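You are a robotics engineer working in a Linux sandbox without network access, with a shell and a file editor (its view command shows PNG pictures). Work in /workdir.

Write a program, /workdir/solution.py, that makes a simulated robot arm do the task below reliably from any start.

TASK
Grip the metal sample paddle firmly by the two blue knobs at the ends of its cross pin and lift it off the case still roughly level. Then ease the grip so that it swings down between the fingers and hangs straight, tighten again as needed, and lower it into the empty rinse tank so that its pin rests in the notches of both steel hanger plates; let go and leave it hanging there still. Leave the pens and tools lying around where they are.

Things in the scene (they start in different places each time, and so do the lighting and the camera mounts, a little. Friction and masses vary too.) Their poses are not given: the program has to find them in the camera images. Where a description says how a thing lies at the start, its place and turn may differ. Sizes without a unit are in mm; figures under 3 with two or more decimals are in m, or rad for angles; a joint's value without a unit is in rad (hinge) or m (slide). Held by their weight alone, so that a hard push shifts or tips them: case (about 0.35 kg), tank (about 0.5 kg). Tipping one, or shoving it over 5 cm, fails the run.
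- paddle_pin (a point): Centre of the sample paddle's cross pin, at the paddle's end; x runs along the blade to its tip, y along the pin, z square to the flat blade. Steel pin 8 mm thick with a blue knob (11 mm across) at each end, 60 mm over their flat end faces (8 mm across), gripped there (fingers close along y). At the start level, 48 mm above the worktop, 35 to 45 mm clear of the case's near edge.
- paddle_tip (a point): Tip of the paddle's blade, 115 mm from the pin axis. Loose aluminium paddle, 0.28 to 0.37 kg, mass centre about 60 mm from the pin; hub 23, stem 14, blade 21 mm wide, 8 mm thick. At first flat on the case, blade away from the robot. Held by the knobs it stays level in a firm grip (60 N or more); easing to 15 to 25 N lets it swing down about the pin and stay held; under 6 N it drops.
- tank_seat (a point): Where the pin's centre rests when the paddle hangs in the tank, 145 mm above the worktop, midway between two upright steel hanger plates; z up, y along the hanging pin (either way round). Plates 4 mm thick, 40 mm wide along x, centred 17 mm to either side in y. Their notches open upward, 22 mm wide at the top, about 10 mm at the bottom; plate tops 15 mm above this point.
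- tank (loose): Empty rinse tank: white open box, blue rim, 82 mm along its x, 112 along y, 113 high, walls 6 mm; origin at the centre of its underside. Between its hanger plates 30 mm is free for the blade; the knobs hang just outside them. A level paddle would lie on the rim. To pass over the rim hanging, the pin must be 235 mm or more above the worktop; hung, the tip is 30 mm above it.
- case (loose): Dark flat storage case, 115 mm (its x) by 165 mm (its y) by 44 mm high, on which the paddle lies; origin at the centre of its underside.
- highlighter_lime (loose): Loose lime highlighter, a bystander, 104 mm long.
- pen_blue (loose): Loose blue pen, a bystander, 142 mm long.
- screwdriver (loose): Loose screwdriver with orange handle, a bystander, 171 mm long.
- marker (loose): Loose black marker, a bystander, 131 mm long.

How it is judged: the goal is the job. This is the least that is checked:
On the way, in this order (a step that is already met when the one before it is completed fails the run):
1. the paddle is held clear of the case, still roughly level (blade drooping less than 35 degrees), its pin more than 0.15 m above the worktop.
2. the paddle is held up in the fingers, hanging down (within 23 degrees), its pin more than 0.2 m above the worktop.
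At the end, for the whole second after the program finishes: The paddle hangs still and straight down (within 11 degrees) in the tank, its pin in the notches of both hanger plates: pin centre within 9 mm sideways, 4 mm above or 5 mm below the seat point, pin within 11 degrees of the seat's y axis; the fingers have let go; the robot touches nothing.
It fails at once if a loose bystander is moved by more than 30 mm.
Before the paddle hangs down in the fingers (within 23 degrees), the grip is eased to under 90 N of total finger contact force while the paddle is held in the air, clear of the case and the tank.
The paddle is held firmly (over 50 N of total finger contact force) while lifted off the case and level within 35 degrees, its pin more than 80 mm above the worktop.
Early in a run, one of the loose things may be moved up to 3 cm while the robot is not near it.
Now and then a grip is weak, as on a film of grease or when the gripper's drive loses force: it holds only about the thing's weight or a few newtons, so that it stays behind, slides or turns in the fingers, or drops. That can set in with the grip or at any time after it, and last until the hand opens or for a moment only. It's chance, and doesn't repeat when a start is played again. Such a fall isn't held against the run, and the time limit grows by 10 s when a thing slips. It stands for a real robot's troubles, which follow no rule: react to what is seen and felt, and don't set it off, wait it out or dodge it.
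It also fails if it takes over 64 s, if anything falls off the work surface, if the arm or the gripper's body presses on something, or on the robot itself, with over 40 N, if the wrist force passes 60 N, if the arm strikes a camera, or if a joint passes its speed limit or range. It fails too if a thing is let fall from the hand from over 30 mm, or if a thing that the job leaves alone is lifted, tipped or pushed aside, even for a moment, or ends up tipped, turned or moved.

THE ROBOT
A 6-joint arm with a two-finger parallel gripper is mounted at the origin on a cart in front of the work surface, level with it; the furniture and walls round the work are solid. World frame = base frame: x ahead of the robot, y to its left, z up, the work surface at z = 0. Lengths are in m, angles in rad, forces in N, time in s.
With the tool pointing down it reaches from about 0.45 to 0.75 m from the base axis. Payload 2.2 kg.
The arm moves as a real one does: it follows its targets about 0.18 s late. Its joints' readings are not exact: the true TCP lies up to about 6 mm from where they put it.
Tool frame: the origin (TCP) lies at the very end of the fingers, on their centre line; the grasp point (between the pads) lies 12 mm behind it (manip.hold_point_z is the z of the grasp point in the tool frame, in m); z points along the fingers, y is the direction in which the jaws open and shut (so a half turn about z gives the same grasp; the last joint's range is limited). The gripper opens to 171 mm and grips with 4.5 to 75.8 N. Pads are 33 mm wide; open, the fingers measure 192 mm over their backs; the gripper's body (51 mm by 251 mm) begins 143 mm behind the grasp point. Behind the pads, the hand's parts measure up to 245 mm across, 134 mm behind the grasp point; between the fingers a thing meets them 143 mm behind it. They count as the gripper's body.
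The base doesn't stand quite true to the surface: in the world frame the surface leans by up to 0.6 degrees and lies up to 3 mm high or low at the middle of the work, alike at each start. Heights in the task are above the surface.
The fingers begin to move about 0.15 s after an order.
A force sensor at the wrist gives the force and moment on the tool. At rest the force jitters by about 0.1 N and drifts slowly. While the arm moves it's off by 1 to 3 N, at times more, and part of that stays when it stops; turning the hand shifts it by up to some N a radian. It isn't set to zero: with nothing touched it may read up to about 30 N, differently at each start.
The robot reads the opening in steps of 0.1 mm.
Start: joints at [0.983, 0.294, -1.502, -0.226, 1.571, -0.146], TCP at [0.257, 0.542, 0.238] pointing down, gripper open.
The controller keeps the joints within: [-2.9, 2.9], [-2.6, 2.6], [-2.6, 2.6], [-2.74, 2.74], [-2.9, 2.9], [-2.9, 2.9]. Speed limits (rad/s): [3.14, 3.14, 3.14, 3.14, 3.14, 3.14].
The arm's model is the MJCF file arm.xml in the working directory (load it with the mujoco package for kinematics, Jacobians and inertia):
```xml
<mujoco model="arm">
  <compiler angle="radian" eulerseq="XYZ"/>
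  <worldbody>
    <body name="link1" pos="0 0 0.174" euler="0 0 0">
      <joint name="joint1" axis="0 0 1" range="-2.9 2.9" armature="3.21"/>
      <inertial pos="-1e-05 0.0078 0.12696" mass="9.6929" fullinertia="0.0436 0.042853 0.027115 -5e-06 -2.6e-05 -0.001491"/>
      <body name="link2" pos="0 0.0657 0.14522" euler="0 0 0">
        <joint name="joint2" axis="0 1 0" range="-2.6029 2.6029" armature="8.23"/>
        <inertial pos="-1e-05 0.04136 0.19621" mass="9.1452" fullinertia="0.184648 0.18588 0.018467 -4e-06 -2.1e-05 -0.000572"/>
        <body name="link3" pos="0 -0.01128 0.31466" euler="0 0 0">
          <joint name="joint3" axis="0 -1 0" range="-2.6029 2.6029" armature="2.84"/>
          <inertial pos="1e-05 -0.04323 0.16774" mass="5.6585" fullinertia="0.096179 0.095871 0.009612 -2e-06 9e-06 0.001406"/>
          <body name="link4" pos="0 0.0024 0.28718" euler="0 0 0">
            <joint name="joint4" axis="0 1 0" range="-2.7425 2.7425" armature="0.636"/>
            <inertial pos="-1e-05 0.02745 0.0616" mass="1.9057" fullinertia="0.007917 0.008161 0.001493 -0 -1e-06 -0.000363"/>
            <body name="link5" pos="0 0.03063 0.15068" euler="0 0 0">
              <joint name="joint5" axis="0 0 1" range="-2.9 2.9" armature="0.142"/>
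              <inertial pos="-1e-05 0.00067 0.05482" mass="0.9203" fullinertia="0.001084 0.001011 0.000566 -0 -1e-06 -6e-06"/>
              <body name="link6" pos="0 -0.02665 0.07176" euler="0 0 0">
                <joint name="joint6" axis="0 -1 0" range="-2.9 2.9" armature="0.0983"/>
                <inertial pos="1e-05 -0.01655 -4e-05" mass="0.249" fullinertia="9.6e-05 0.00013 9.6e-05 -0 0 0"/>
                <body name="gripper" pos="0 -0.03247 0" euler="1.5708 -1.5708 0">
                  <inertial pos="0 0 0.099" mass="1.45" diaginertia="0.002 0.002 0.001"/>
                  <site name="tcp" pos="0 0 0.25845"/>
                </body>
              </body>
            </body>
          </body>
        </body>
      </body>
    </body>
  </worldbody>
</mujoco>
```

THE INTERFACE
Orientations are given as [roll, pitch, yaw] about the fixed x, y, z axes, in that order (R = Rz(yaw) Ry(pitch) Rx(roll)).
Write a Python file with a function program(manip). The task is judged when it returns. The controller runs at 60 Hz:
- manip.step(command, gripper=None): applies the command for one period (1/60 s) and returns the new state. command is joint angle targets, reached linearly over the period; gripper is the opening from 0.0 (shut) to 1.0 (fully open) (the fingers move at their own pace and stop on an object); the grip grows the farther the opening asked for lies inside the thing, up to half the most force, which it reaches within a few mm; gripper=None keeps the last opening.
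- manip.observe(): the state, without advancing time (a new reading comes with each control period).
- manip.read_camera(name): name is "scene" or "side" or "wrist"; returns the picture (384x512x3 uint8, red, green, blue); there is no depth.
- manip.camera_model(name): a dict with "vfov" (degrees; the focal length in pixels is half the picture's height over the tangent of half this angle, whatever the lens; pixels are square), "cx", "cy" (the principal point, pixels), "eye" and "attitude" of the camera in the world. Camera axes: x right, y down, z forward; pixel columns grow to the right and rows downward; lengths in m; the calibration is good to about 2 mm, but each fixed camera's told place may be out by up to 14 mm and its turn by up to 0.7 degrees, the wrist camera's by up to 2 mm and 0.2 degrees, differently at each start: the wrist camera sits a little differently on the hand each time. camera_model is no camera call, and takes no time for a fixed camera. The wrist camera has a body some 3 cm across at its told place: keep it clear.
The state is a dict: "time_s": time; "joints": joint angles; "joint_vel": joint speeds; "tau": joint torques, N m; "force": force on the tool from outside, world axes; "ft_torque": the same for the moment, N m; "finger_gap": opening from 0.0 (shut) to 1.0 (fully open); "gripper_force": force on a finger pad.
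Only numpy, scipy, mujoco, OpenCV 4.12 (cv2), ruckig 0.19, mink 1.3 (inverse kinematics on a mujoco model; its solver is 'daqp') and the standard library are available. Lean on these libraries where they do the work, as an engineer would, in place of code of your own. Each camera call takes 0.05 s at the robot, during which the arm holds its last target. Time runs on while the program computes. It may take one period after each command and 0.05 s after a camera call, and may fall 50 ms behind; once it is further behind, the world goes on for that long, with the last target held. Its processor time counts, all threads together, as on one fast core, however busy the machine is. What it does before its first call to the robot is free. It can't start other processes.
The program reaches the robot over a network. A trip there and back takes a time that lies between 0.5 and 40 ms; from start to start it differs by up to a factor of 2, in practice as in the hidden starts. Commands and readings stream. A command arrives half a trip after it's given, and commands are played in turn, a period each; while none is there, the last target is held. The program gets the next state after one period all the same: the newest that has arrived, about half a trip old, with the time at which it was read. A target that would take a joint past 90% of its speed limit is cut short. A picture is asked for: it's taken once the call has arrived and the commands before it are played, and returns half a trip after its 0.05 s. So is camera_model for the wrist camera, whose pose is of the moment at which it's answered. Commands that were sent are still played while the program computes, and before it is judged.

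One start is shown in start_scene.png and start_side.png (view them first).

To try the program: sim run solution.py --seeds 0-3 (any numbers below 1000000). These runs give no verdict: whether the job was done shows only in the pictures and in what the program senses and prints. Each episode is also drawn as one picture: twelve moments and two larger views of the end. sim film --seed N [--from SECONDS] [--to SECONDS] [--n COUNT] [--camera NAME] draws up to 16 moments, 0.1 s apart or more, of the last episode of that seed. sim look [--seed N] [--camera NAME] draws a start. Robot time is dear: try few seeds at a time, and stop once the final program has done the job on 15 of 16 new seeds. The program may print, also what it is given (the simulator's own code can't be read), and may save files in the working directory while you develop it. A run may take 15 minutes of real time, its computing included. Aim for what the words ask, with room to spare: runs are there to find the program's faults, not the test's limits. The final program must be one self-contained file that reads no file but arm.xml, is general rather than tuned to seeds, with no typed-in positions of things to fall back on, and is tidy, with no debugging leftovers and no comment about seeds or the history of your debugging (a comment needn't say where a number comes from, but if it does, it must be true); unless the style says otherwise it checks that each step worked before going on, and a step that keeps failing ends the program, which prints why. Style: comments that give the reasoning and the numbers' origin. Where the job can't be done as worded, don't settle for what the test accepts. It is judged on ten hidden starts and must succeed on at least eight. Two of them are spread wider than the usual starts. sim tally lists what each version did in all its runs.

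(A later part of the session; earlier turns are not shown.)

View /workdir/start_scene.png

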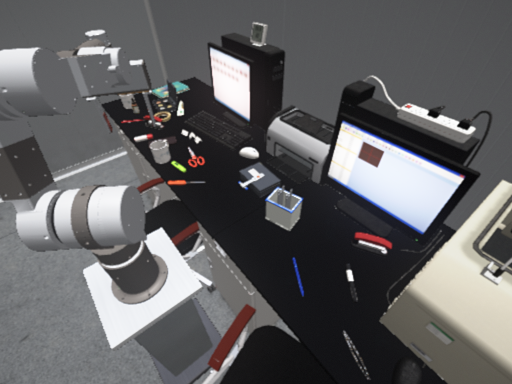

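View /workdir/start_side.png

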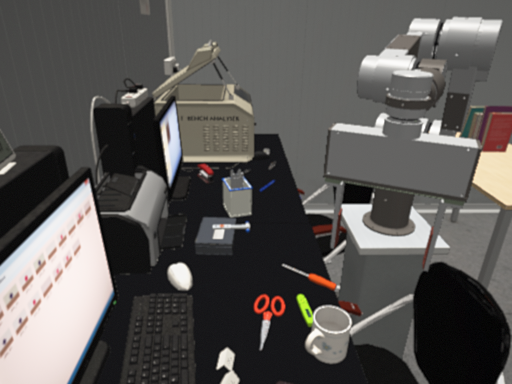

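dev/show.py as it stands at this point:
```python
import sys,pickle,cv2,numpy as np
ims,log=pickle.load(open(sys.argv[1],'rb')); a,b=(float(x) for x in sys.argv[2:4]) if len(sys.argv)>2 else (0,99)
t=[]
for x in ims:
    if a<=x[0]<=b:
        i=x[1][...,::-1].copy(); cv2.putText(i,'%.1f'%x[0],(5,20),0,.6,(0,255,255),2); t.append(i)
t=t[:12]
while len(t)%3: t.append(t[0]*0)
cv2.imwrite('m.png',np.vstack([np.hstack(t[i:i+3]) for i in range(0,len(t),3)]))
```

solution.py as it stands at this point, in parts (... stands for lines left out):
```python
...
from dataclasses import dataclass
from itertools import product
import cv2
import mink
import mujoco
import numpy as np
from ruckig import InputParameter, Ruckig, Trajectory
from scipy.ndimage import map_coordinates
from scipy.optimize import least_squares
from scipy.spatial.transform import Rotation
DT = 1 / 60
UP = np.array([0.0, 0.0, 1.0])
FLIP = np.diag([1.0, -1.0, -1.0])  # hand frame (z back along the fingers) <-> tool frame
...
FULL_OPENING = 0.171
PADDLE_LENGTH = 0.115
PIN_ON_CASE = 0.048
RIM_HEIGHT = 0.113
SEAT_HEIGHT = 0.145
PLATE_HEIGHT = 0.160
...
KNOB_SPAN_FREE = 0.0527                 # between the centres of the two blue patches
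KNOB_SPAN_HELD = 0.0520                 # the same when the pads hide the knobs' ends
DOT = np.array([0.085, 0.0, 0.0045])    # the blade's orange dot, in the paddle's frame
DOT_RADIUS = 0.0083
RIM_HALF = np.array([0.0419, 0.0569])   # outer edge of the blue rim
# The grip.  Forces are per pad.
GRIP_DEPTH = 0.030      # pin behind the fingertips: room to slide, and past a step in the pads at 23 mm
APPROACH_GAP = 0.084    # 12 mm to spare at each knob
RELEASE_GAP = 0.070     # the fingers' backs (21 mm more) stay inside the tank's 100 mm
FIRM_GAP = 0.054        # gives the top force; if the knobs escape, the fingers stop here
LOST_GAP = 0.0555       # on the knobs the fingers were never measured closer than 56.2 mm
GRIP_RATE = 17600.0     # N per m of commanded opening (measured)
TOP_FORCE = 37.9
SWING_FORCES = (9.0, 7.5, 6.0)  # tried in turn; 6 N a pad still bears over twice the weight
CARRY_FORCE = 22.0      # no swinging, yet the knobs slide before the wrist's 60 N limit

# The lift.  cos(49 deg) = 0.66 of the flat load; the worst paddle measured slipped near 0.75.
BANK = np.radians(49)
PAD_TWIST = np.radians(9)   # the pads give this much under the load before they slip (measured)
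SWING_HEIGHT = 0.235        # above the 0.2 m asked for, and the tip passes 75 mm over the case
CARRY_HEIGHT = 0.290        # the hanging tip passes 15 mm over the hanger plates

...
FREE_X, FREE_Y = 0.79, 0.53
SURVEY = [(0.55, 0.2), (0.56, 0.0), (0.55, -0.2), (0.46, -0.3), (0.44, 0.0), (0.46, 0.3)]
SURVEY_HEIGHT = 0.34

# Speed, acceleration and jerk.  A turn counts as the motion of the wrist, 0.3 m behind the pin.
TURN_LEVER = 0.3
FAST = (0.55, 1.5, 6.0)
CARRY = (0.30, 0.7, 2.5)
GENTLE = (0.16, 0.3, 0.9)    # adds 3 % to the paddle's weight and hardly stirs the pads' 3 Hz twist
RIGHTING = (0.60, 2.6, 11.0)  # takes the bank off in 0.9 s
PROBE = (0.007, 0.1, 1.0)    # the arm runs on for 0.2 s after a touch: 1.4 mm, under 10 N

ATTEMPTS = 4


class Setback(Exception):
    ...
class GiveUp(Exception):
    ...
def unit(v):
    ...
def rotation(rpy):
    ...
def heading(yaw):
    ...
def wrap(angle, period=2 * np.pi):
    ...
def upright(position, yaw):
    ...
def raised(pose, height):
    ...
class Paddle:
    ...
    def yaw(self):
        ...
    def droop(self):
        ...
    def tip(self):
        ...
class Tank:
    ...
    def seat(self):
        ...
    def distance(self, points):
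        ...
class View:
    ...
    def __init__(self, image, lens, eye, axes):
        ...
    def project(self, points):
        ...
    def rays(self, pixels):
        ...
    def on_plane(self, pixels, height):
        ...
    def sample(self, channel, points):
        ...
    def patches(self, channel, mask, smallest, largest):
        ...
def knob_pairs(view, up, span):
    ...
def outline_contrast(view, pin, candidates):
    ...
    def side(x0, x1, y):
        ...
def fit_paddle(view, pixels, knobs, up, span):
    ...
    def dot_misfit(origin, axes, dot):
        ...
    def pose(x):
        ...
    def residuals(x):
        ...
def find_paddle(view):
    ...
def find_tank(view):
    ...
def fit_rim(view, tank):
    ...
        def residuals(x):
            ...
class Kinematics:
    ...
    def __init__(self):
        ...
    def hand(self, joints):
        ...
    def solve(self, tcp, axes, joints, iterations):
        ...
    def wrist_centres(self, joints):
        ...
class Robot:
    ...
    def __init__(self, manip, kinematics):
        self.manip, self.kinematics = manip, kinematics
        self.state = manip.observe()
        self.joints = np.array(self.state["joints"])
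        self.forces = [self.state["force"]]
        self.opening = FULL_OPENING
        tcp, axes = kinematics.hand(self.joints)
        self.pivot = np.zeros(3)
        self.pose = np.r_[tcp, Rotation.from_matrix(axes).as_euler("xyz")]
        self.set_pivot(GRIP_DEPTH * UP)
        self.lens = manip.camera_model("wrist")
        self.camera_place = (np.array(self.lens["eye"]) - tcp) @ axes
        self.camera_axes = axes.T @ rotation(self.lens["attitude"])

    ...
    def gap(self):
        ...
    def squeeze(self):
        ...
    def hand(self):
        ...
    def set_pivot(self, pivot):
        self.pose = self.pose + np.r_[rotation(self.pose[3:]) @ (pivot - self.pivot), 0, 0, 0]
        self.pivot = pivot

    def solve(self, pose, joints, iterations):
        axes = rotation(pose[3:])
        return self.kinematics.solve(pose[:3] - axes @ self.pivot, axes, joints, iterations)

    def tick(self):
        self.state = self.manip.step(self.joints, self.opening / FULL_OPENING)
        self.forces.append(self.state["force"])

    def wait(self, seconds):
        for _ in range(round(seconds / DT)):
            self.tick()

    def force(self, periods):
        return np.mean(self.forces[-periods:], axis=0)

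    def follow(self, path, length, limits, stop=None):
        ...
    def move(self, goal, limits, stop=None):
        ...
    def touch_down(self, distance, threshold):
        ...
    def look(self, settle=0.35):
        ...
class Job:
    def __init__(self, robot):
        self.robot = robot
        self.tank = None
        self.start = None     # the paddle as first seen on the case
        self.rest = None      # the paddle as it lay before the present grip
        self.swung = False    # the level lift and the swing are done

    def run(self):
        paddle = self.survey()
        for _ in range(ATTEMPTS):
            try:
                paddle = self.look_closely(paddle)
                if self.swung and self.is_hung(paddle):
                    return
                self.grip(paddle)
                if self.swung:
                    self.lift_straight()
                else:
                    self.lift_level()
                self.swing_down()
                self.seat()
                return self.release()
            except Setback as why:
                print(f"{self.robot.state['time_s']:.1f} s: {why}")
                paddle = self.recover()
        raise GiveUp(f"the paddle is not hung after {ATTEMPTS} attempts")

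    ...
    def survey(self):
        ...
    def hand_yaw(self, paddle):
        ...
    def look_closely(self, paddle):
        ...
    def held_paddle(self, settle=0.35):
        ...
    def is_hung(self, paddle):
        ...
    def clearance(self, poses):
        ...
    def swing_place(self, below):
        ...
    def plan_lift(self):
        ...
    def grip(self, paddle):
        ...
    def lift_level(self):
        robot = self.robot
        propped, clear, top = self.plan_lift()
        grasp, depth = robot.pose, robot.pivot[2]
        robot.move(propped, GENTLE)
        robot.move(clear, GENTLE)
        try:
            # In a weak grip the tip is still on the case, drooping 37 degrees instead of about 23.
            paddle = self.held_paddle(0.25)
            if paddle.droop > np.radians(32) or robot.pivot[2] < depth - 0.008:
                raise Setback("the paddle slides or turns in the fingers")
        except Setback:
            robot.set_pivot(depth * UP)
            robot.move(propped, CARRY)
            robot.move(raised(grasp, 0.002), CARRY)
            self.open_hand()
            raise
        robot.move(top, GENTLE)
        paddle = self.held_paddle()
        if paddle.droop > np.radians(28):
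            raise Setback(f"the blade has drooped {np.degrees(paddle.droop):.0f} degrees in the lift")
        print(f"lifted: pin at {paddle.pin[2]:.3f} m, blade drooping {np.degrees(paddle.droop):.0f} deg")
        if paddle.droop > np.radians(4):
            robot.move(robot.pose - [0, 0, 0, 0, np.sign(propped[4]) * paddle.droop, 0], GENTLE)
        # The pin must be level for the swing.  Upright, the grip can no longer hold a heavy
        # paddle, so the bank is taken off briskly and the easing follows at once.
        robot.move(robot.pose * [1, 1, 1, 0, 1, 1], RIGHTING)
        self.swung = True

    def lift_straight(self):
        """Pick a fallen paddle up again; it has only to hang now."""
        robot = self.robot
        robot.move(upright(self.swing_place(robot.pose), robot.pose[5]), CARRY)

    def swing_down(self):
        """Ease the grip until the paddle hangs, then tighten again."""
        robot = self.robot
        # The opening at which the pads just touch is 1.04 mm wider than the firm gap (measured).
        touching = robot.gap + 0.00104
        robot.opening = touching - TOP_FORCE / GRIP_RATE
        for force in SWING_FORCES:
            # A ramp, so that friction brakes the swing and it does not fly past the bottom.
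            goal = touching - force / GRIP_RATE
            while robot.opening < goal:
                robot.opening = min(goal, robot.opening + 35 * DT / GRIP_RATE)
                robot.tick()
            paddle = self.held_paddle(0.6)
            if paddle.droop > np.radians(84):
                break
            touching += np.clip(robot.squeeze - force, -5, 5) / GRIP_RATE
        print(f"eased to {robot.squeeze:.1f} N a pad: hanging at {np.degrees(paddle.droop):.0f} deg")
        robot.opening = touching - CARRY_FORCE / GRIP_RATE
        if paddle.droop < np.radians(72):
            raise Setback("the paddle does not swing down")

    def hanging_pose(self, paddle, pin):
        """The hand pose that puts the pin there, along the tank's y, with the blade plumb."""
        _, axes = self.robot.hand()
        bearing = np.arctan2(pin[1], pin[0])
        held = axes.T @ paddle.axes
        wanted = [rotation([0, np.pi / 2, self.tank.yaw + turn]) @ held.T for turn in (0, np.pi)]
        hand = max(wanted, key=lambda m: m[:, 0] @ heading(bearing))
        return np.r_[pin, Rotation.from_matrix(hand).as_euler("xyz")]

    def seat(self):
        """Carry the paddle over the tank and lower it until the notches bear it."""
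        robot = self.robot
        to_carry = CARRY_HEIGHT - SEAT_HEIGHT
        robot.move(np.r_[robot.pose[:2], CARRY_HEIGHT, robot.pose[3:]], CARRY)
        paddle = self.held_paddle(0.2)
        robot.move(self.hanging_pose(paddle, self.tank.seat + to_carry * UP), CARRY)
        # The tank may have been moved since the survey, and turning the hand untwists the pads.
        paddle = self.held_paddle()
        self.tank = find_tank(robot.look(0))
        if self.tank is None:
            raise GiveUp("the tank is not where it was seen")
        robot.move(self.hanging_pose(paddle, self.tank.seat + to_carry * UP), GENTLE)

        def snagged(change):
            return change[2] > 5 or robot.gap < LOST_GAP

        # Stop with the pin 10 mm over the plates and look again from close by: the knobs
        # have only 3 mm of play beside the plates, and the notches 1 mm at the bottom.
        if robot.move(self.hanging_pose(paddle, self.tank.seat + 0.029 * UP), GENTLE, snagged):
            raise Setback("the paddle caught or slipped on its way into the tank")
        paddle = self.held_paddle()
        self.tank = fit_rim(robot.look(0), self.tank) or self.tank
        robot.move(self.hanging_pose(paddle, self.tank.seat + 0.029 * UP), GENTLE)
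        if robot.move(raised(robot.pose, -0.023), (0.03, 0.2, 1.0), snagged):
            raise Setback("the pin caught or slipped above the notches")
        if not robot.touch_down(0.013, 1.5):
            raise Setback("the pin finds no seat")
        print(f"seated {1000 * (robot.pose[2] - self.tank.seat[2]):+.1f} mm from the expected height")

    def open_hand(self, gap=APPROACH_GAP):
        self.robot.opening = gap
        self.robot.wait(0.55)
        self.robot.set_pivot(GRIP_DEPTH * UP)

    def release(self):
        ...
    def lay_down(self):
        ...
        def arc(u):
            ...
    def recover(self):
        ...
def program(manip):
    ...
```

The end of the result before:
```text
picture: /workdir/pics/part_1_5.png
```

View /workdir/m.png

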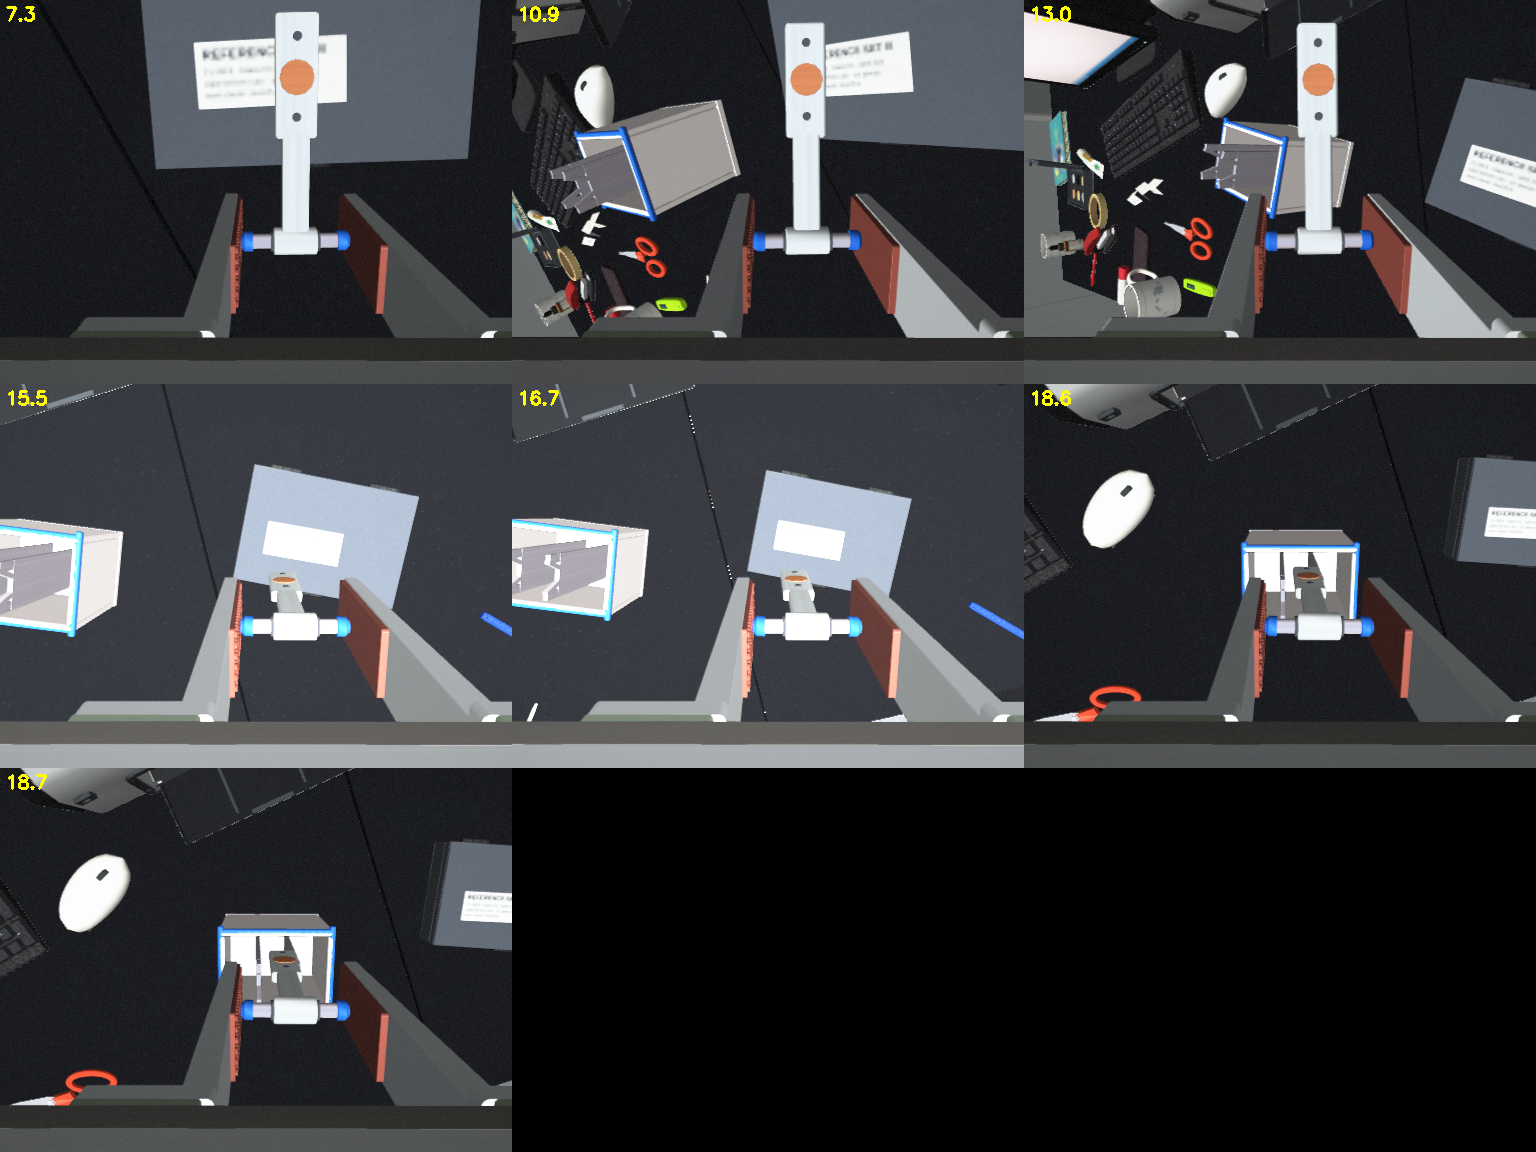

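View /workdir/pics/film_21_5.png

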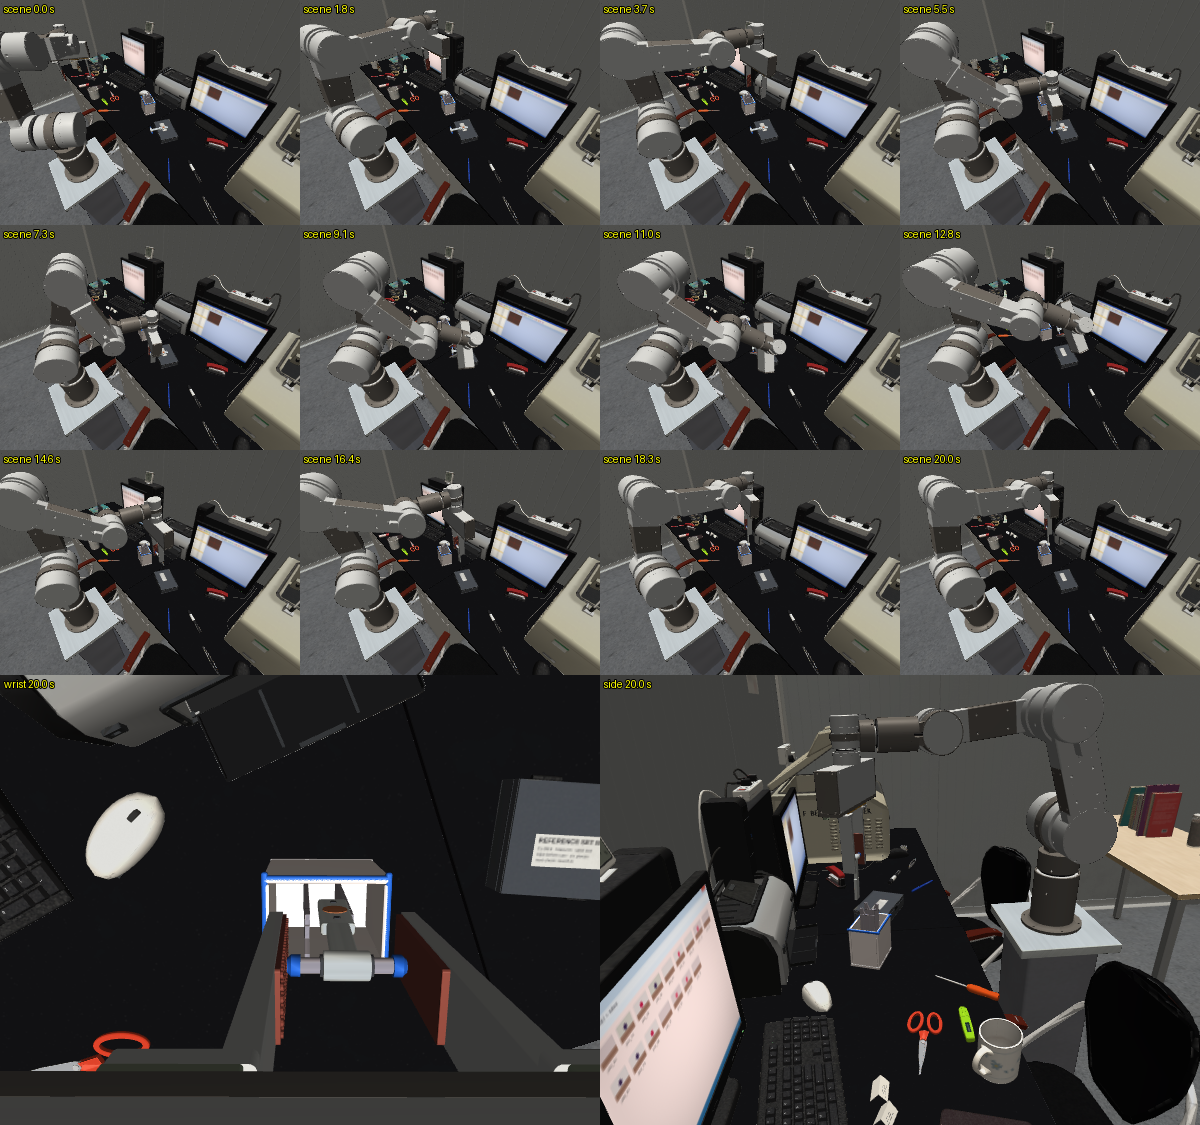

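```bash
cd /workdir; sim film --seed 5 --from 13.2 --to 14.7 --n 16 --camera wrist
```

View /workdir/pics/part_1_5.png

```text
picture: /workdir/pics/part_2_5.png
```

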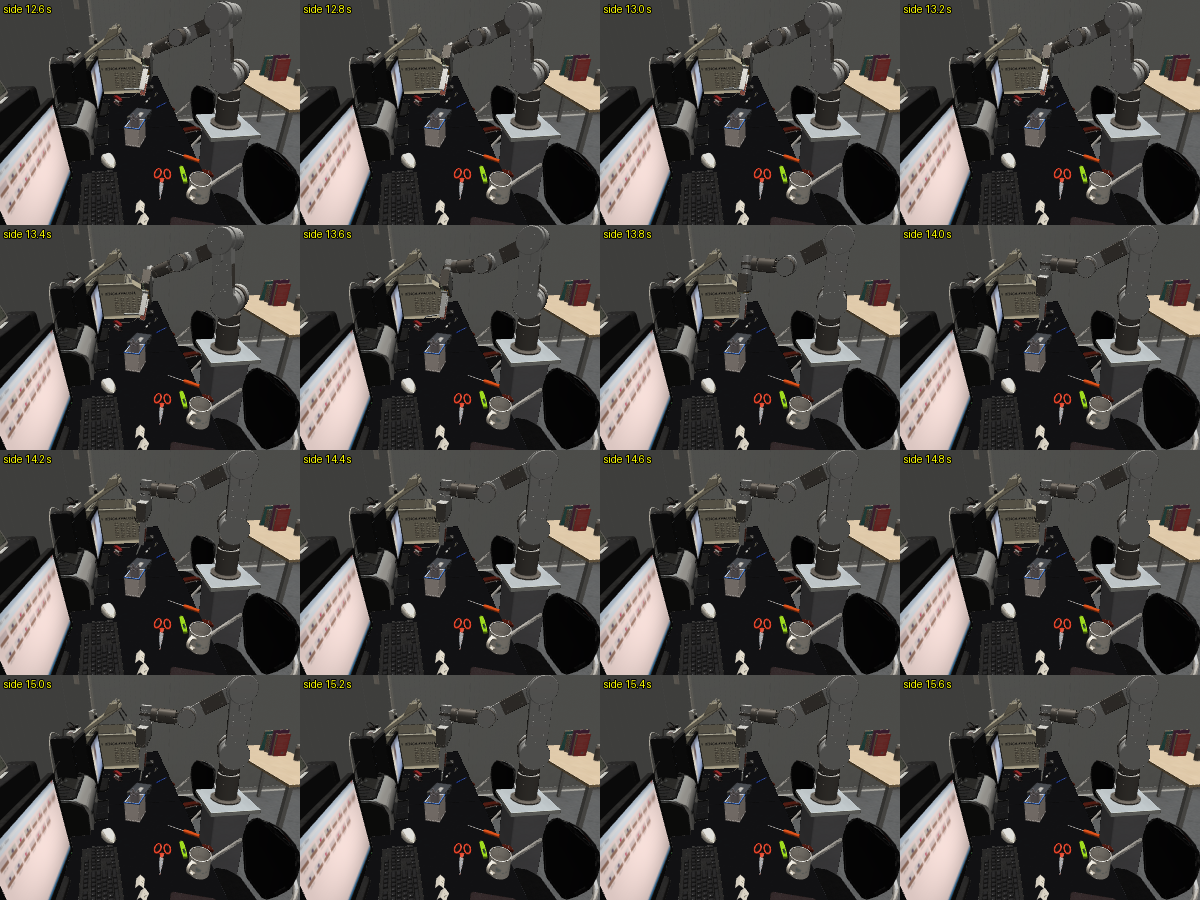

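View /workdir/pics/part_2_5.png

```bash
cd /workdir; cat > dev/tilt.py <<'E'
import sys,pickle; sys.path.insert(0,'.')
from solution import *
ims,log=pickle.load(open(sys.argv[1],'rb')); film=cv2.imread(sys.argv[2])[...,::-1]; t0=float(sys.argv[3])
K=Kinematics(); T=np.array([l[2]['time_s'] for l in log])
ref=[x for x in ims if x[0]<t0+.1][-1]; tcp,ax=ref[5]; cp=(ref[3]-tcp)@ax; ca=ax.T@ref[4]
v=View(ref[1],ref[2],cp,ca); p=[fit_paddle(v,a,b,UP,KNOB_SPAN_HELD) for a,b in knob_pairs(v,UP,KNOB_SPAN_HELD)][0]
for k in range(16):
    im=cv2.resize(film[k//4*225:k//4*225+225,k%4*300:k%4*300+300],(512,384),interpolation=cv2.INTER_CUBIC); v=View(im,ref[2],cp,ca)
    m=(v.blue<-30)&(v.image[...,1]>.5*v.image[...,0]); m[:,:272]=0; m[:,312:]=0; m[225:]=0
    uv=np.argwhere(m)[:,::-1].mean(0); B=np.arange(3,110); R=Rotation.from_euler('y',B[:,None],degrees=True).as_matrix()
    b=B[np.abs(v.project(p.pin+R@DOT)[:,1]-uv[1]).argmin()]; t=t0+k*.1; st=log[np.abs(T-t).argmin()][2]; _,H=K.hand(st['joints']); A=H@R[b-3]
    print('%.1f bank %.0f in-hand %d droop %.0f face tilt %.0f F %.0f'%(t,np.degrees(np.arcsin(H[2,1])),b,np.degrees(np.arcsin(-A[2,0])),np.degrees(np.arccos(A[2,2])),st['gripper_force']))
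E
python dev/tilt.py data/r12_182.pkl pics/part_2_5.png 13.2
```

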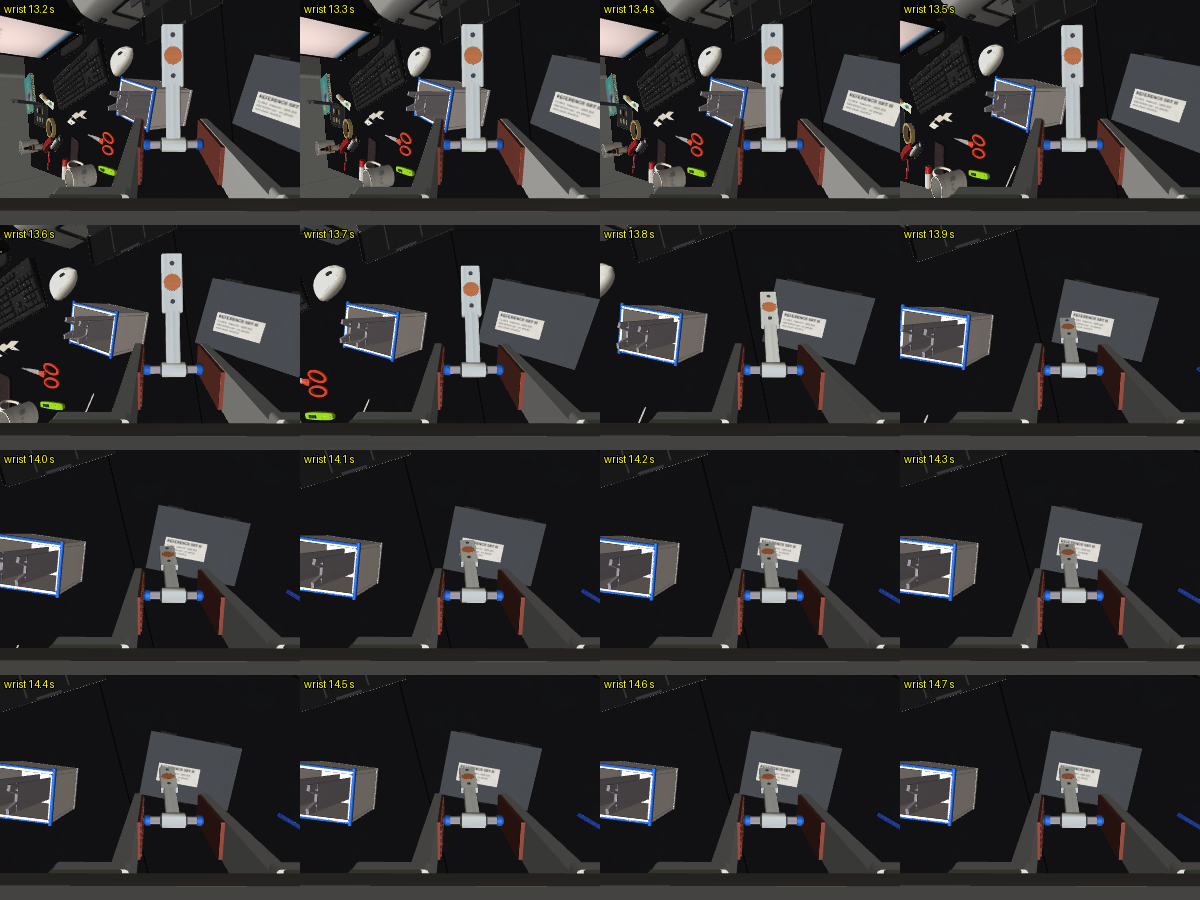

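```text
13.2 bank 49 in-hand 28 droop 12 face tilt 51 F 38
13.3 bank 48 in-hand 28 droop 13 face tilt 51 F 38
13.4 bank 45 in-hand 28 droop 14 face tilt 49 F 38
13.5 bank 39 in-hand 28 droop 16 face tilt 44 F 38
13.6 bank 31 in-hand 31 droop 21 face tilt 39 F 38
13.7 bank 21 in-hand 40 droop 32 face tilt 40 F 38
13.8 bank 12 in-hand 60 droop 53 face tilt 55 F 38
13.9 bank 6 in-hand 79 droop 72 face tilt 74 F 38
14.0 bank 3 in-hand 81 droop 75 face tilt 75 F 38
14.1 bank 1 in-hand 77 droop 71 face tilt 71 F 38
14.2 bank 0 in-hand 79 droop 73 face tilt 73 F 38
14.3 bank 0 in-hand 80 droop 74 face tilt 74 F 36
14.4 bank 0 in-hand 79 droop 73 face tilt 73 F 32
14.5 bank 0 in-hand 79 droop 73 face tilt 73 F 28
14.6 bank 0 in-hand 79 droop 73 face tilt 73 F 25
14.7 bank 0 in-hand 79 droop 73 face tilt 73 F 21
```

```bash
cd /workdir; sed -i 's/interpolation=cv2.INTER_CUBIC); v=View(im,ref\[2\],cp,ca)/interpolation=cv2.INTER_CUBIC); v=View(im,dict(ref[2],cx=255.5,cy=191.5),cp,ca)/' dev/tilt.py; sed -i 's/^    uv=np.argwhere(m)/    kn=[a.mean(0) for a,b in knob_pairs(v,UP,KNOB_SPAN_HELD)]; off=kn[0]-v.project(p.pin) if kn else 0\n    uv=-off+np.argwhere(m)/' dev/tilt.py; python dev/tilt.py data/r12_182.pkl pics/part_2_5.png 13.2
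```

```text
13.2 bank 49 in-hand 21 droop 8 face tilt 50 F 38
13.3 bank 48 in-hand 22 droop 9 face tilt 49 F 38
13.4 bank 45 in-hand 21 droop 9 face tilt 47 F 38
13.5 bank 39 in-hand 22 droop 11 face tilt 42 F 38
13.6 bank 31 in-hand 25 droop 16 face tilt 36 F 38
13.7 bank 21 in-hand 35 droop 27 face tilt 36 F 38
13.8 bank 12 in-hand 56 droop 49 face tilt 52 F 38
13.9 bank 6 in-hand 75 droop 69 face tilt 70 F 38
14.0 bank 3 in-hand 77 droop 71 face tilt 71 F 38
14.1 bank 1 in-hand 73 droop 67 face tilt 67 F 38
14.2 bank 0 in-hand 75 droop 69 face tilt 69 F 38
14.3 bank 0 in-hand 75 droop 69 face tilt 69 F 36
14.4 bank 0 in-hand 74 droop 68 face tilt 68 F 32
14.5 bank 0 in-hand 75 droop 69 face tilt 69 F 28
14.6 bank 0 in-hand 75 droop 69 face tilt 69 F 25
14.7 bank 0 in-hand 75 droop 69 face tilt 69 F 21
```

```bash
cd /workdir; cat > dev/tilt.py <<'E'
import sys,pickle; sys.path.insert(0,'.')
from solution import *
ims,log=pickle.load(open(sys.argv[1],'rb')); film=cv2.imread(sys.argv[2])[...,::-1]; t0=float(sys.argv[3])
K=Kinematics(); T=np.array([l[2]['time_s'] for l in log])
ref=[x for x in ims if x[0]<t0+.1][-1]; tcp,ax=ref[5]; cp=(ref[3]-tcp)@ax; ca=ax.T@ref[4]
v0=View(ref[1],ref[2],cp,ca); p=[fit_paddle(v0,a,b,UP,KNOB_SPAN_HELD) for a,b in knob_pairs(v0,UP,KNOB_SPAN_HELD)][0]
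B=np.arange(3,110,.5); R=Rotation.from_euler('y',B[:,None],degrees=True).as_matrix(); rows=v0.project(p.pin+R@DOT)[:,1]-v0.project(p.pin)[1]
r0=(v0.project(p.pin+p.axes@DOT)-v0.project(p.pin))[1]; print('vfov',ref[2]['vfov'],'start in-hand',np.degrees(p.droop).round(1))
for k in range(16):
    im=cv2.resize(film[k//4*225:k//4*225+225,k%4*300:k%4*300+300],(512,384),interpolation=cv2.INTER_CUBIC); v=View(im,ref[2],cp,ca)
    m=(v.blue<-30)&(v.image[...,1]>.5*v.image[...,0]); m[:,:272]=0; m[:,312:]=0; m[225:]=0
    if k==0: kn=[a.mean(0) for a,b in knob_pairs(v,UP,KNOB_SPAN_HELD)][0]
    r=np.argwhere(m)[:,0].mean()-kn[1]
    if k==0: sc=r0/r; print('scale',sc)
    i=np.abs(rows-r*sc).argmin(); t=t0+k*.1; st=log[np.abs(T-t).argmin()][2]; _,H=K.hand(st['joints']); A=H@R[i]
    print('%.1f bank %.0f in-hand %d droop %.0f face tilt %.0f F %.0f'%(t,np.degrees(np.arcsin(H[2,1])),B[i],np.degrees(np.arcsin(-A[2,0])),np.degrees(np.arccos(A[2,2])),st['gripper_force']))
E
python dev/tilt.py data/r12_182.pkl pics/part_2_5.png 13.2
```

```text
vfov 50.01557644732735 start in-hand 8.2
scale 1.0541663753918977
13.2 bank 49 in-hand 8 droop -0 face tilt 49 F 38
13.3 bank 48 in-hand 8 droop -0 face tilt 48 F 38
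13.4 bank 45 in-hand 8 droop 0 face tilt 45 F 38
13.5 bank 39 in-hand 10 droop 2 face tilt 39 F 38
13.6 bank 31 in-hand 15 droop 8 face tilt 32 F 38
13.7 bank 21 in-hand 29 droop 22 face tilt 31 F 38
13.8 bank 12 in-hand 52 droop 46 face tilt 48 F 38
13.9 bank 6 in-hand 73 droop 67 face tilt 68 F 38
14.0 bank 3 in-hand 76 droop 70 face tilt 70 F 38
14.1 bank 1 in-hand 71 droop 66 face tilt 66 F 38
14.2 bank 0 in-hand 73 droop 68 face tilt 68 F 38
14.3 bank 0 in-hand 74 droop 68 face tilt 68 F 36
14.4 bank 0 in-hand 73 droop 67 face tilt 67 F 32
14.5 bank 0 in-hand 73 droop 68 face tilt 68 F 28
14.6 bank 0 in-hand 73 droop 68 face tilt 68 F 25
14.7 bank 0 in-hand 73 droop 67 face tilt 67 F 21
```

```bash
cd /workdir; python - <<'E'
s=open('solution.py').read()
s=s.replace('''        # The pin must be level for the swing.  Upright, the grip can no longer hold a heavy
        # paddle, so the bank is taken off briskly and the easing follows at once.
        robot.move(robot.pose * [1, 1, 1, 0, 1, 1], RIGHTING)
        self.swung = True
''','')
i=s.index("    def swing_down("); j=s.index("    def hanging_pose(")
s=s[:i]+'''    def swing_down(self):
        """Take the bank off and ease the grip until the paddle hangs, then tighten again."""
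        robot = self.robot
        touching = robot.gap + PAD_SQUASH  # the opening at which the pads just touch
        # Upright, even the top force lets a heavy paddle turn.  So the bank comes off briskly,
        # and the easing is timed to set in 0.6 s later, as the hand nears upright.
        robot.opening = touching - (TOP_FORCE + 0.6 * EASING_RATE) / GRIP_RATE
        robot.easing_to = touching - SWING_FORCES[0] / GRIP_RATE
        robot.move(robot.pose * [1, 1, 1, 0, 1, 1], RIGHTING)
        self.lifted = self.lifted or robot.gap > LOST_GAP
        for force in SWING_FORCES:
            robot.easing_to = touching - force / GRIP_RATE
            while robot.easing_to:
                robot.tick()
            paddle = self.held_paddle(0.6)
            touching += np.clip(robot.squeeze - force, -5, 5) / GRIP_RATE
            if paddle.droop > np.radians(83):
                break
        print(f"eased to {robot.squeeze:.1f} N a pad: hanging at {np.degrees(paddle.droop):.0f} deg")
        robot.opening = touching - CARRY_FORCE / GRIP_RATE
        if paddle.droop < np.radians(72):
            raise Setback("the paddle does not swing down")

'''+s[j:]
s=s.replace("self.swung = False    # the level lift and the swing are done","self.lifted = False   # the level lift has been done").replace("self.swung","self.lifted")
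s=s.replace("TOP_FORCE = 37.9\n","TOP_FORCE = 37.9\nPAD_SQUASH = 0.00115    # the pads give this much between them under the top force (measured)\nEASING_RATE = 35.0      # N/s: slow enough for friction to brake the swing short of the bottom\n")
s=s.replace("        self.opening = FULL_OPENING\n        tcp","        self.opening = FULL_OPENING\n        self.easing_to = None  # an opening to be reached gradually\n        tcp")
s=s.replace("""    def tick(self):
""","""    def tick(self):
        if self.easing_to:
            self.opening = min(self.easing_to, self.opening + EASING_RATE * DT / GRIP_RATE)
            if self.opening == self.easing_to:
                self.easing_to = None
""")
s=s.replace("        self.robot.opening = gap\n","        self.robot.opening, self.robot.easing_to = gap, None\n")
s=s.replace("""        robot.move(self.hanging_pose(paddle, self.tank.seat + to_carry * UP), CARRY)
        # The tank may have been moved since the survey, and turning the hand untwists the pads.
        paddle = self.held_paddle()
""","""        # The tank may have been moved since the survey.  Look again from 50 mm short of it,
        # where the fingers and the pin do not hide the rim.
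        above = self.hanging_pose(paddle, self.tank.seat + to_carry * UP)
        robot.move(above - np.r_[0.05 * heading(above[5]), 0, 0, 0], CARRY)
        paddle = self.held_paddle()
""").replace("self.tank.seat + to_carry * UP), GENTLE)","self.tank.seat + to_carry * UP), CARRY)")
s=s.replace("RIGHTING = (0.60, 2.6, 11.0)  # takes the bank off in 0.9 s","RIGHTING = (0.65, 3.3, 16.0)  # takes the bank off in 0.8 s, the joints at 75 % of their limit")
open('solution.py','w').write(s)
E
sim run dev/wrap.py --seeds 1-2
```

```text
seed 1: ran (53.88 s, 0.07 s of it while the program computed)
  peaks (forces smoothed over 0.04 s; joint_speed as a share of its limit): {'wrist_N': 3.92, 'joint_speed': 0.46}
  printed:
    4.6 survey done [ 430.3 -219.6   51.2] [ -5.1 -47. ] tank [627.8 147.7 113.2] -3.9
    6.7 look_closely done [ 429.6 -220.1   48.4] [-5.2  2.6] tank [627.8 147.7 113.2] -3.9
      8.6 held z 0.049 droop 0.6 lean 0.2 pivot [ 0.2  0.4 30. ] gap 57.9 F 37.9 rpy [ 0.   0.  -5.2]
    8.6 grip done
      12.3 held z 0.080 droop 12.8 lean 30.1 pivot [-10.8   4.5 -32.1] gap 57.9 F 37.9 rpy [-45.   13.   -5.2]
    15.0 s: the paddle slides or turns in the fingers
    17.2 recover done [ 430.6 -219.5   49.8] [-5.8 69. ] tank [627.8 147.7 113.2] -3.9
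    18.5 look_closely done [ 430.1 -219.7   48.4] [-5.8  3.1] tank [627.8 147.7 113.2] -3.9
      20.4 held z 0.049 droop 0.7 lean 0.1 pivot [ 0.1  0.4 30. ] gap 57.9 F 37.9 rpy [ 0.   0.  -5.8]
    20.4 grip done
      24.0 held z 0.083 droop 13.2 lean 29.2 pivot [ -8.1   4.8 -26.3] gap 57.9 F 37.9 rpy [-45.   13.   -5.8]
    26.8 s: the paddle slides or turns in the fingers
    29.0 recover done [ 430.8 -219.1   49.8] [-6.4 67. ] tank [627.8 147.7 113.2] -3.9
    30.3 look_closely done [ 430.2 -219.5   48.2] [-6.5  2.5] tank [627.8 147.7 113.2] -3.9
      32.1 held z 0.049 droop 0.6 lean 0.1 pivot [ 0.1  0.4 30.1] gap 57.9 F 37.9 rpy [-0.   0.  -6.5]
    32.1 grip done
      35.8 held z 0.086 droop 45.8 lean -28.4 pivot [ -5.5   4.9 -20.8] gap 57.9 F 37.9 rpy [-45.   13.   -6.5]
    38.5 s: the paddle slides or turns in the fingers
    40.8 recover done [ 430.9 -218.9   49.3] [-7.1 67. ] tank [627.8 147.7 113.2] -3.9
    42.0 look_closely done [ 430.4 -219.1   48.3] [-7.2  2.7] tank [627.8 147.7 113.2] -3.9
      43.9 held z 0.049 droop 0.6 lean 0.1 pivot [ 0.1  0.4 30.1] gap 57.9 F 37.9 rpy [ 0.   0.  -7.2]
    43.9 grip done
      47.5 held z 0.090 droop 13.2 lean 27.3 pivot [ -2.5   5.2 -14.5] gap 57.9 F 37.9 rpy [-45.   13.   -7.2]
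    50.3 s: the paddle slides or turns in the fingers
    52.5 recover done [ 430.9 -218.5   49.3] [ -7.7 -50. ] tank [627.8 147.7 113.2] -3.9
    stopped: the paddle is not hung after 4 attempts
    /workdir/data/r14_123.pkl
seed 2: ran (28.87 s, 0.05 s of it while the program computed)
  peaks (forces smoothed over 0.04 s; joint_speed as a share of its limit): {'wrist_N': 5.74, 'joint_speed': 0.59}
  printed:
    3.2 survey done [515.4 175.3  48.8] [-33.5  30.3] tank [ 551.7 -125.5  114.2] -20.3
    5.5 look_closely done [513.3 175.2  47.7] [-36.2   2.7] tank [ 551.7 -125.5  114.2] -20.3
      7.3 held z 0.048 droop 1.3 lean 0.4 pivot [ 0.3 -1.3 29.8] gap 57.9 F 37.9 rpy [  0.    0.  -36.2]
    7.3 grip done
      11.2 held z 0.122 droop 19.6 lean -43.5 pivot [ 0.1 -1.4 29.1] gap 57.9 F 37.9 rpy [-45.   13.  -14.2]
      13.4 held z 0.235 droop 0.7 lean -49.3 pivot [ 0.1 -1.5 28.6] gap 57.9 F 37.9 rpy [-49.   -5.9   7.8]
    lifted: pin at 0.235 m, blade drooping 1 deg
    13.4 lift_level done
      15.6 held z 0.235 droop 87.2 lean -0.7 pivot [-0.8 -1.2 28.8] gap 58.6 F 4.0 rpy [ 0.  -5.9  7.8]
    eased to 4.0 N a pad: hanging at 87 deg
    15.6 swing_down done
      16.8 held z 0.288 droop 88.7 lean -0.6 pivot [-1.1 -1.3 27.9] gap 57.9 F 16.2 rpy [ 0.  -5.9  7.8]
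      18.7 held z 0.291 droop 88.7 lean -0.0 pivot [-1.3 -1.3 27.8] gap 57.9 F 16.2 rpy [  0.4  -4.6 -29.6]
      21.8 held z 0.174 droop 89.4 lean -0.0 pivot [-1.3 -1.3 27.8] gap 57.9 F 16.2 rpy [  0.   -2.  -29.8]
    seated +0.8 mm from the expected height
    25.1 seat done
    hung: pin [-0.2  0.  -0.9] mm from the seat, blade at 90 deg
    27.5 release done
    /workdir/data/r13_45.pkl
seed 1 drawn, picture: /workdir/pics/film_23_1.png
seed 2 drawn, picture: /workdir/pics/film_23_2.png
2 run
```

```bash
cd /workdir; python dev/show.py data/r14_123.pkl 0 19; python - <<'E'
import pickle
ims,log=pickle.load(open('data/r13_45.pkl','rb'))
for c,g,s in log[::4]:
    if 13.4<s['time_s']<16.6: print('%.2f cmd %.2f gap %.2f F %.1f'%(s['time_s'],g*171,s['finger_gap']*171,s['gripper_force']))
E
```

View /workdir/m.png

```text
13.46 cmd 55.73 gap 57.89 F 37.9
13.53 cmd 55.86 gap 57.89 F 37.9
13.59 cmd 55.99 gap 57.89 F 37.9
13.66 cmd 56.12 gap 57.89 F 37.9
13.72 cmd 56.26 gap 57.89 F 37.9
13.79 cmd 56.39 gap 57.89 F 37.9
13.86 cmd 56.52 gap 57.89 F 37.9
13.93 cmd 56.65 gap 57.89 F 37.9
13.99 cmd 56.79 gap 57.89 F 37.9
14.06 cmd 56.92 gap 57.89 F 37.9
14.12 cmd 57.05 gap 57.77 F 37.9
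14.19 cmd 57.18 gap 57.77 F 37.1
14.26 cmd 57.32 gap 57.66 F 31.1
14.32 cmd 57.45 gap 57.66 F 24.7
14.39 cmd 57.58 gap 57.66 F 21.4
14.46 cmd 57.72 gap 57.77 F 19.5
14.53 cmd 57.85 gap 57.89 F 17.5
14.59 cmd 57.98 gap 57.89 F 15.6
14.66 cmd 58.11 gap 58.01 F 13.7
14.72 cmd 58.25 gap 58.12 F 11.8
14.79 cmd 58.38 gap 58.24 F 10.1
14.86 cmd 58.51 gap 58.24 F 8.5
14.93 cmd 58.53 gap 58.36 F 7.0
14.99 cmd 58.53 gap 58.47 F 5.6
15.06 cmd 58.53 gap 58.59 F 4.4
15.12 cmd 58.53 gap 58.59 F 4.1
15.19 cmd 58.53 gap 58.59 F 4.0
15.26 cmd 58.53 gap 58.59 F 4.0
15.32 cmd 58.53 gap 58.59 F 4.0
15.39 cmd 58.53 gap 58.59 F 4.0
15.46 cmd 58.53 gap 58.59 F 4.0
15.61 cmd 57.51 gap 58.59 F 4.0
15.68 cmd 57.51 gap 58.59 F 4.0
15.74 cmd 57.51 gap 58.59 F 4.0
15.81 cmd 57.51 gap 58.12 F 13.5
15.88 cmd 57.51 gap 57.89 F 15.8
15.94 cmd 57.51 gap 57.89 F 16.1
16.01 cmd 57.51 gap 57.89 F 16.2
16.07 cmd 57.51 gap 57.89 F 16.2
16.14 cmd 57.51 gap 57.89 F 16.2
16.21 cmd 57.51 gap 57.89 F 16.2
16.27 cmd 57.51 gap 57.89 F 16.2
16.34 cmd 57.51 gap 57.89 F 16.2
16.41 cmd 57.51 gap 57.89 F 16.2
16.48 cmd 57.51 gap 57.89 F 16.2
16.54 cmd 57.51 gap 57.89 F 16.2
```

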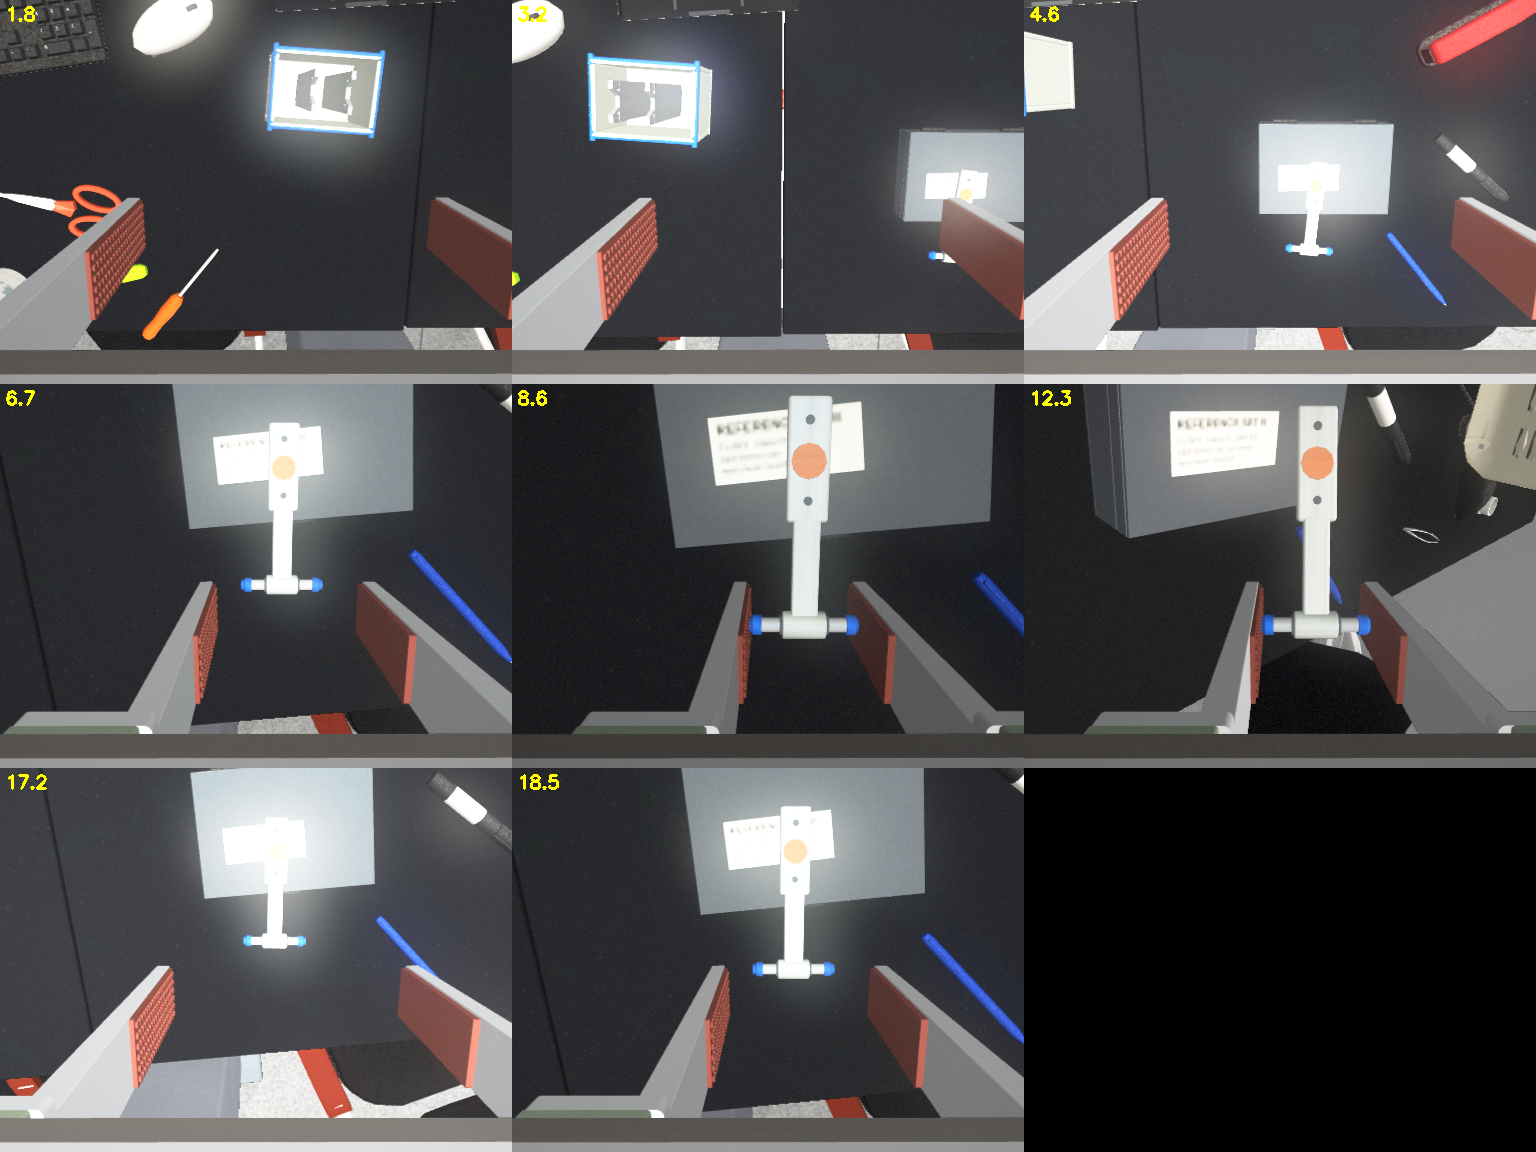

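```bash
cd /workdir; cat > dev/off4.py <<'E'
import sys,pickle,glob; sys.path.insert(0,'.')
from solution import *
np.set_printoptions(precision=3,suppress=True,linewidth=170)
for f in sorted(glob.glob('data/r1[234]*')):
    ims,log=pickle.load(open(f,'rb'))
    for t,im,lens,eye,axes,(tcp,H) in ims[:14]:
        v=View(im,lens,eye,axes); P=v.patches(v.blue,v.blue>70,15,500)
        for px,kn in knob_pairs(v,H[:,2],.052):
            A=np.array([a for q in px[np.argsort(px[:,0])] for p,a in P if (p==q).all()]); print(f[5:8],'%.1f'%t,A/np.sum((px[0]-px[1])**2),((kn.mean(0)-tcp)@H*1000).round(1))
E
python dev/off4.py
```

```text
r12 3.2 [0.035 0.029] [-102.3  -78.9 -255.7]
r12 5.4 [0.028 0.028] [  0.7  -0.2 -51.6]
r12 7.3 [0.024 0.023] [-0.8 -1.7 27.7]
r12 10.9 [0.024 0.022] [-1.3 -1.6 26.5]
r12 10.9 [0.018 0.049] [ -97.3  345.3 -285. ]
r12 13.0 [0.025 0.023] [-1.1 -1.6 26.2]
r12 15.5 [0.026 0.027] [-1.  -1.4 28.8]
r12 16.7 [0.025 0.026] [-1.3 -1.5 28. ]
r12 18.6 [0.024 0.024] [-1.6 -1.6 27.8]
r12 18.7 [0.024 0.024] [-1.6 -1.6 27.8]
r13 1.8 [0.033 0.028] [ -33.9  -25.4 -255.8]
r13 3.2 [0.028 0.019] [ -41.5  170.8 -250. ]
r13 5.5 [0.027 0.026] [ -1.4  -1.4 -54. ]
r13 7.3 [0.023 0.024] [-0.7 -1.5 27.4]
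r13 11.2 [0.022 0.023] [-0.4 -1.6 27.9]
r13 13.4 [0.023 0.024] [-0.3 -1.6 27.6]
r13 15.6 [0.025 0.027] [-0.8 -1.2 28.7]
r13 16.8 [0.025 0.026] [-1.1 -1.3 27.8]
r13 18.7 [0.024 0.025] [-1.4 -1.3 27.7]
r13 18.8 [0.024 0.025] [-1.4 -1.3 27.7]
r13 21.8 [0.024 0.025] [-1.3 -1.3 27.8]
r13 21.9 [0.024 0.025] [-1.3 -1.3 27.8]
r13 26.9 [0.025 0.026] [ -3.4  -1.2 -43.3]
r13 27.1 [0.025 0.026] [ -3.4  -1.2 -43.9]
r14 4.6 [0.032 0.03 ] [-117.6  -19.8 -252.5]
r14 6.7 [0.028 0.027] [ -0.4   0.  -55.6]
r14 8.6 [0.024 0.023] [-0.6  0.2 28.1]
r14 12.3 [0.039 0.028] [-10.8   4.5 -32.1]
r14 12.3 [0.024 0.024] [-0.6  0.2 28.1]
r14 17.2 [0.029 0.029] [   2.1    0.5 -149.6]
r14 18.5 [0.027 0.027] [ -0.1   0.3 -53.6]
r14 20.4 [0.024 0.023] [-0.7  0.2 28.1]
r14 24.0 [0.037 0.029] [ -8.1   4.8 -26.3]
r14 24.0 [0.024 0.024] [-0.5  0.2 28.3]
r14 29.0 [0.029 0.028] [   2.     0.5 -149.5]
r14 30.3 [0.027 0.027] [  0.    0.2 -53.4]
r14 32.1 [0.024 0.023] [-0.6  0.2 28.2]
r14 35.8 [0.036 0.029] [ -5.5   4.9 -20.8]
r14 35.8 [0.024 0.023] [-0.5  0.2 28.3]
```

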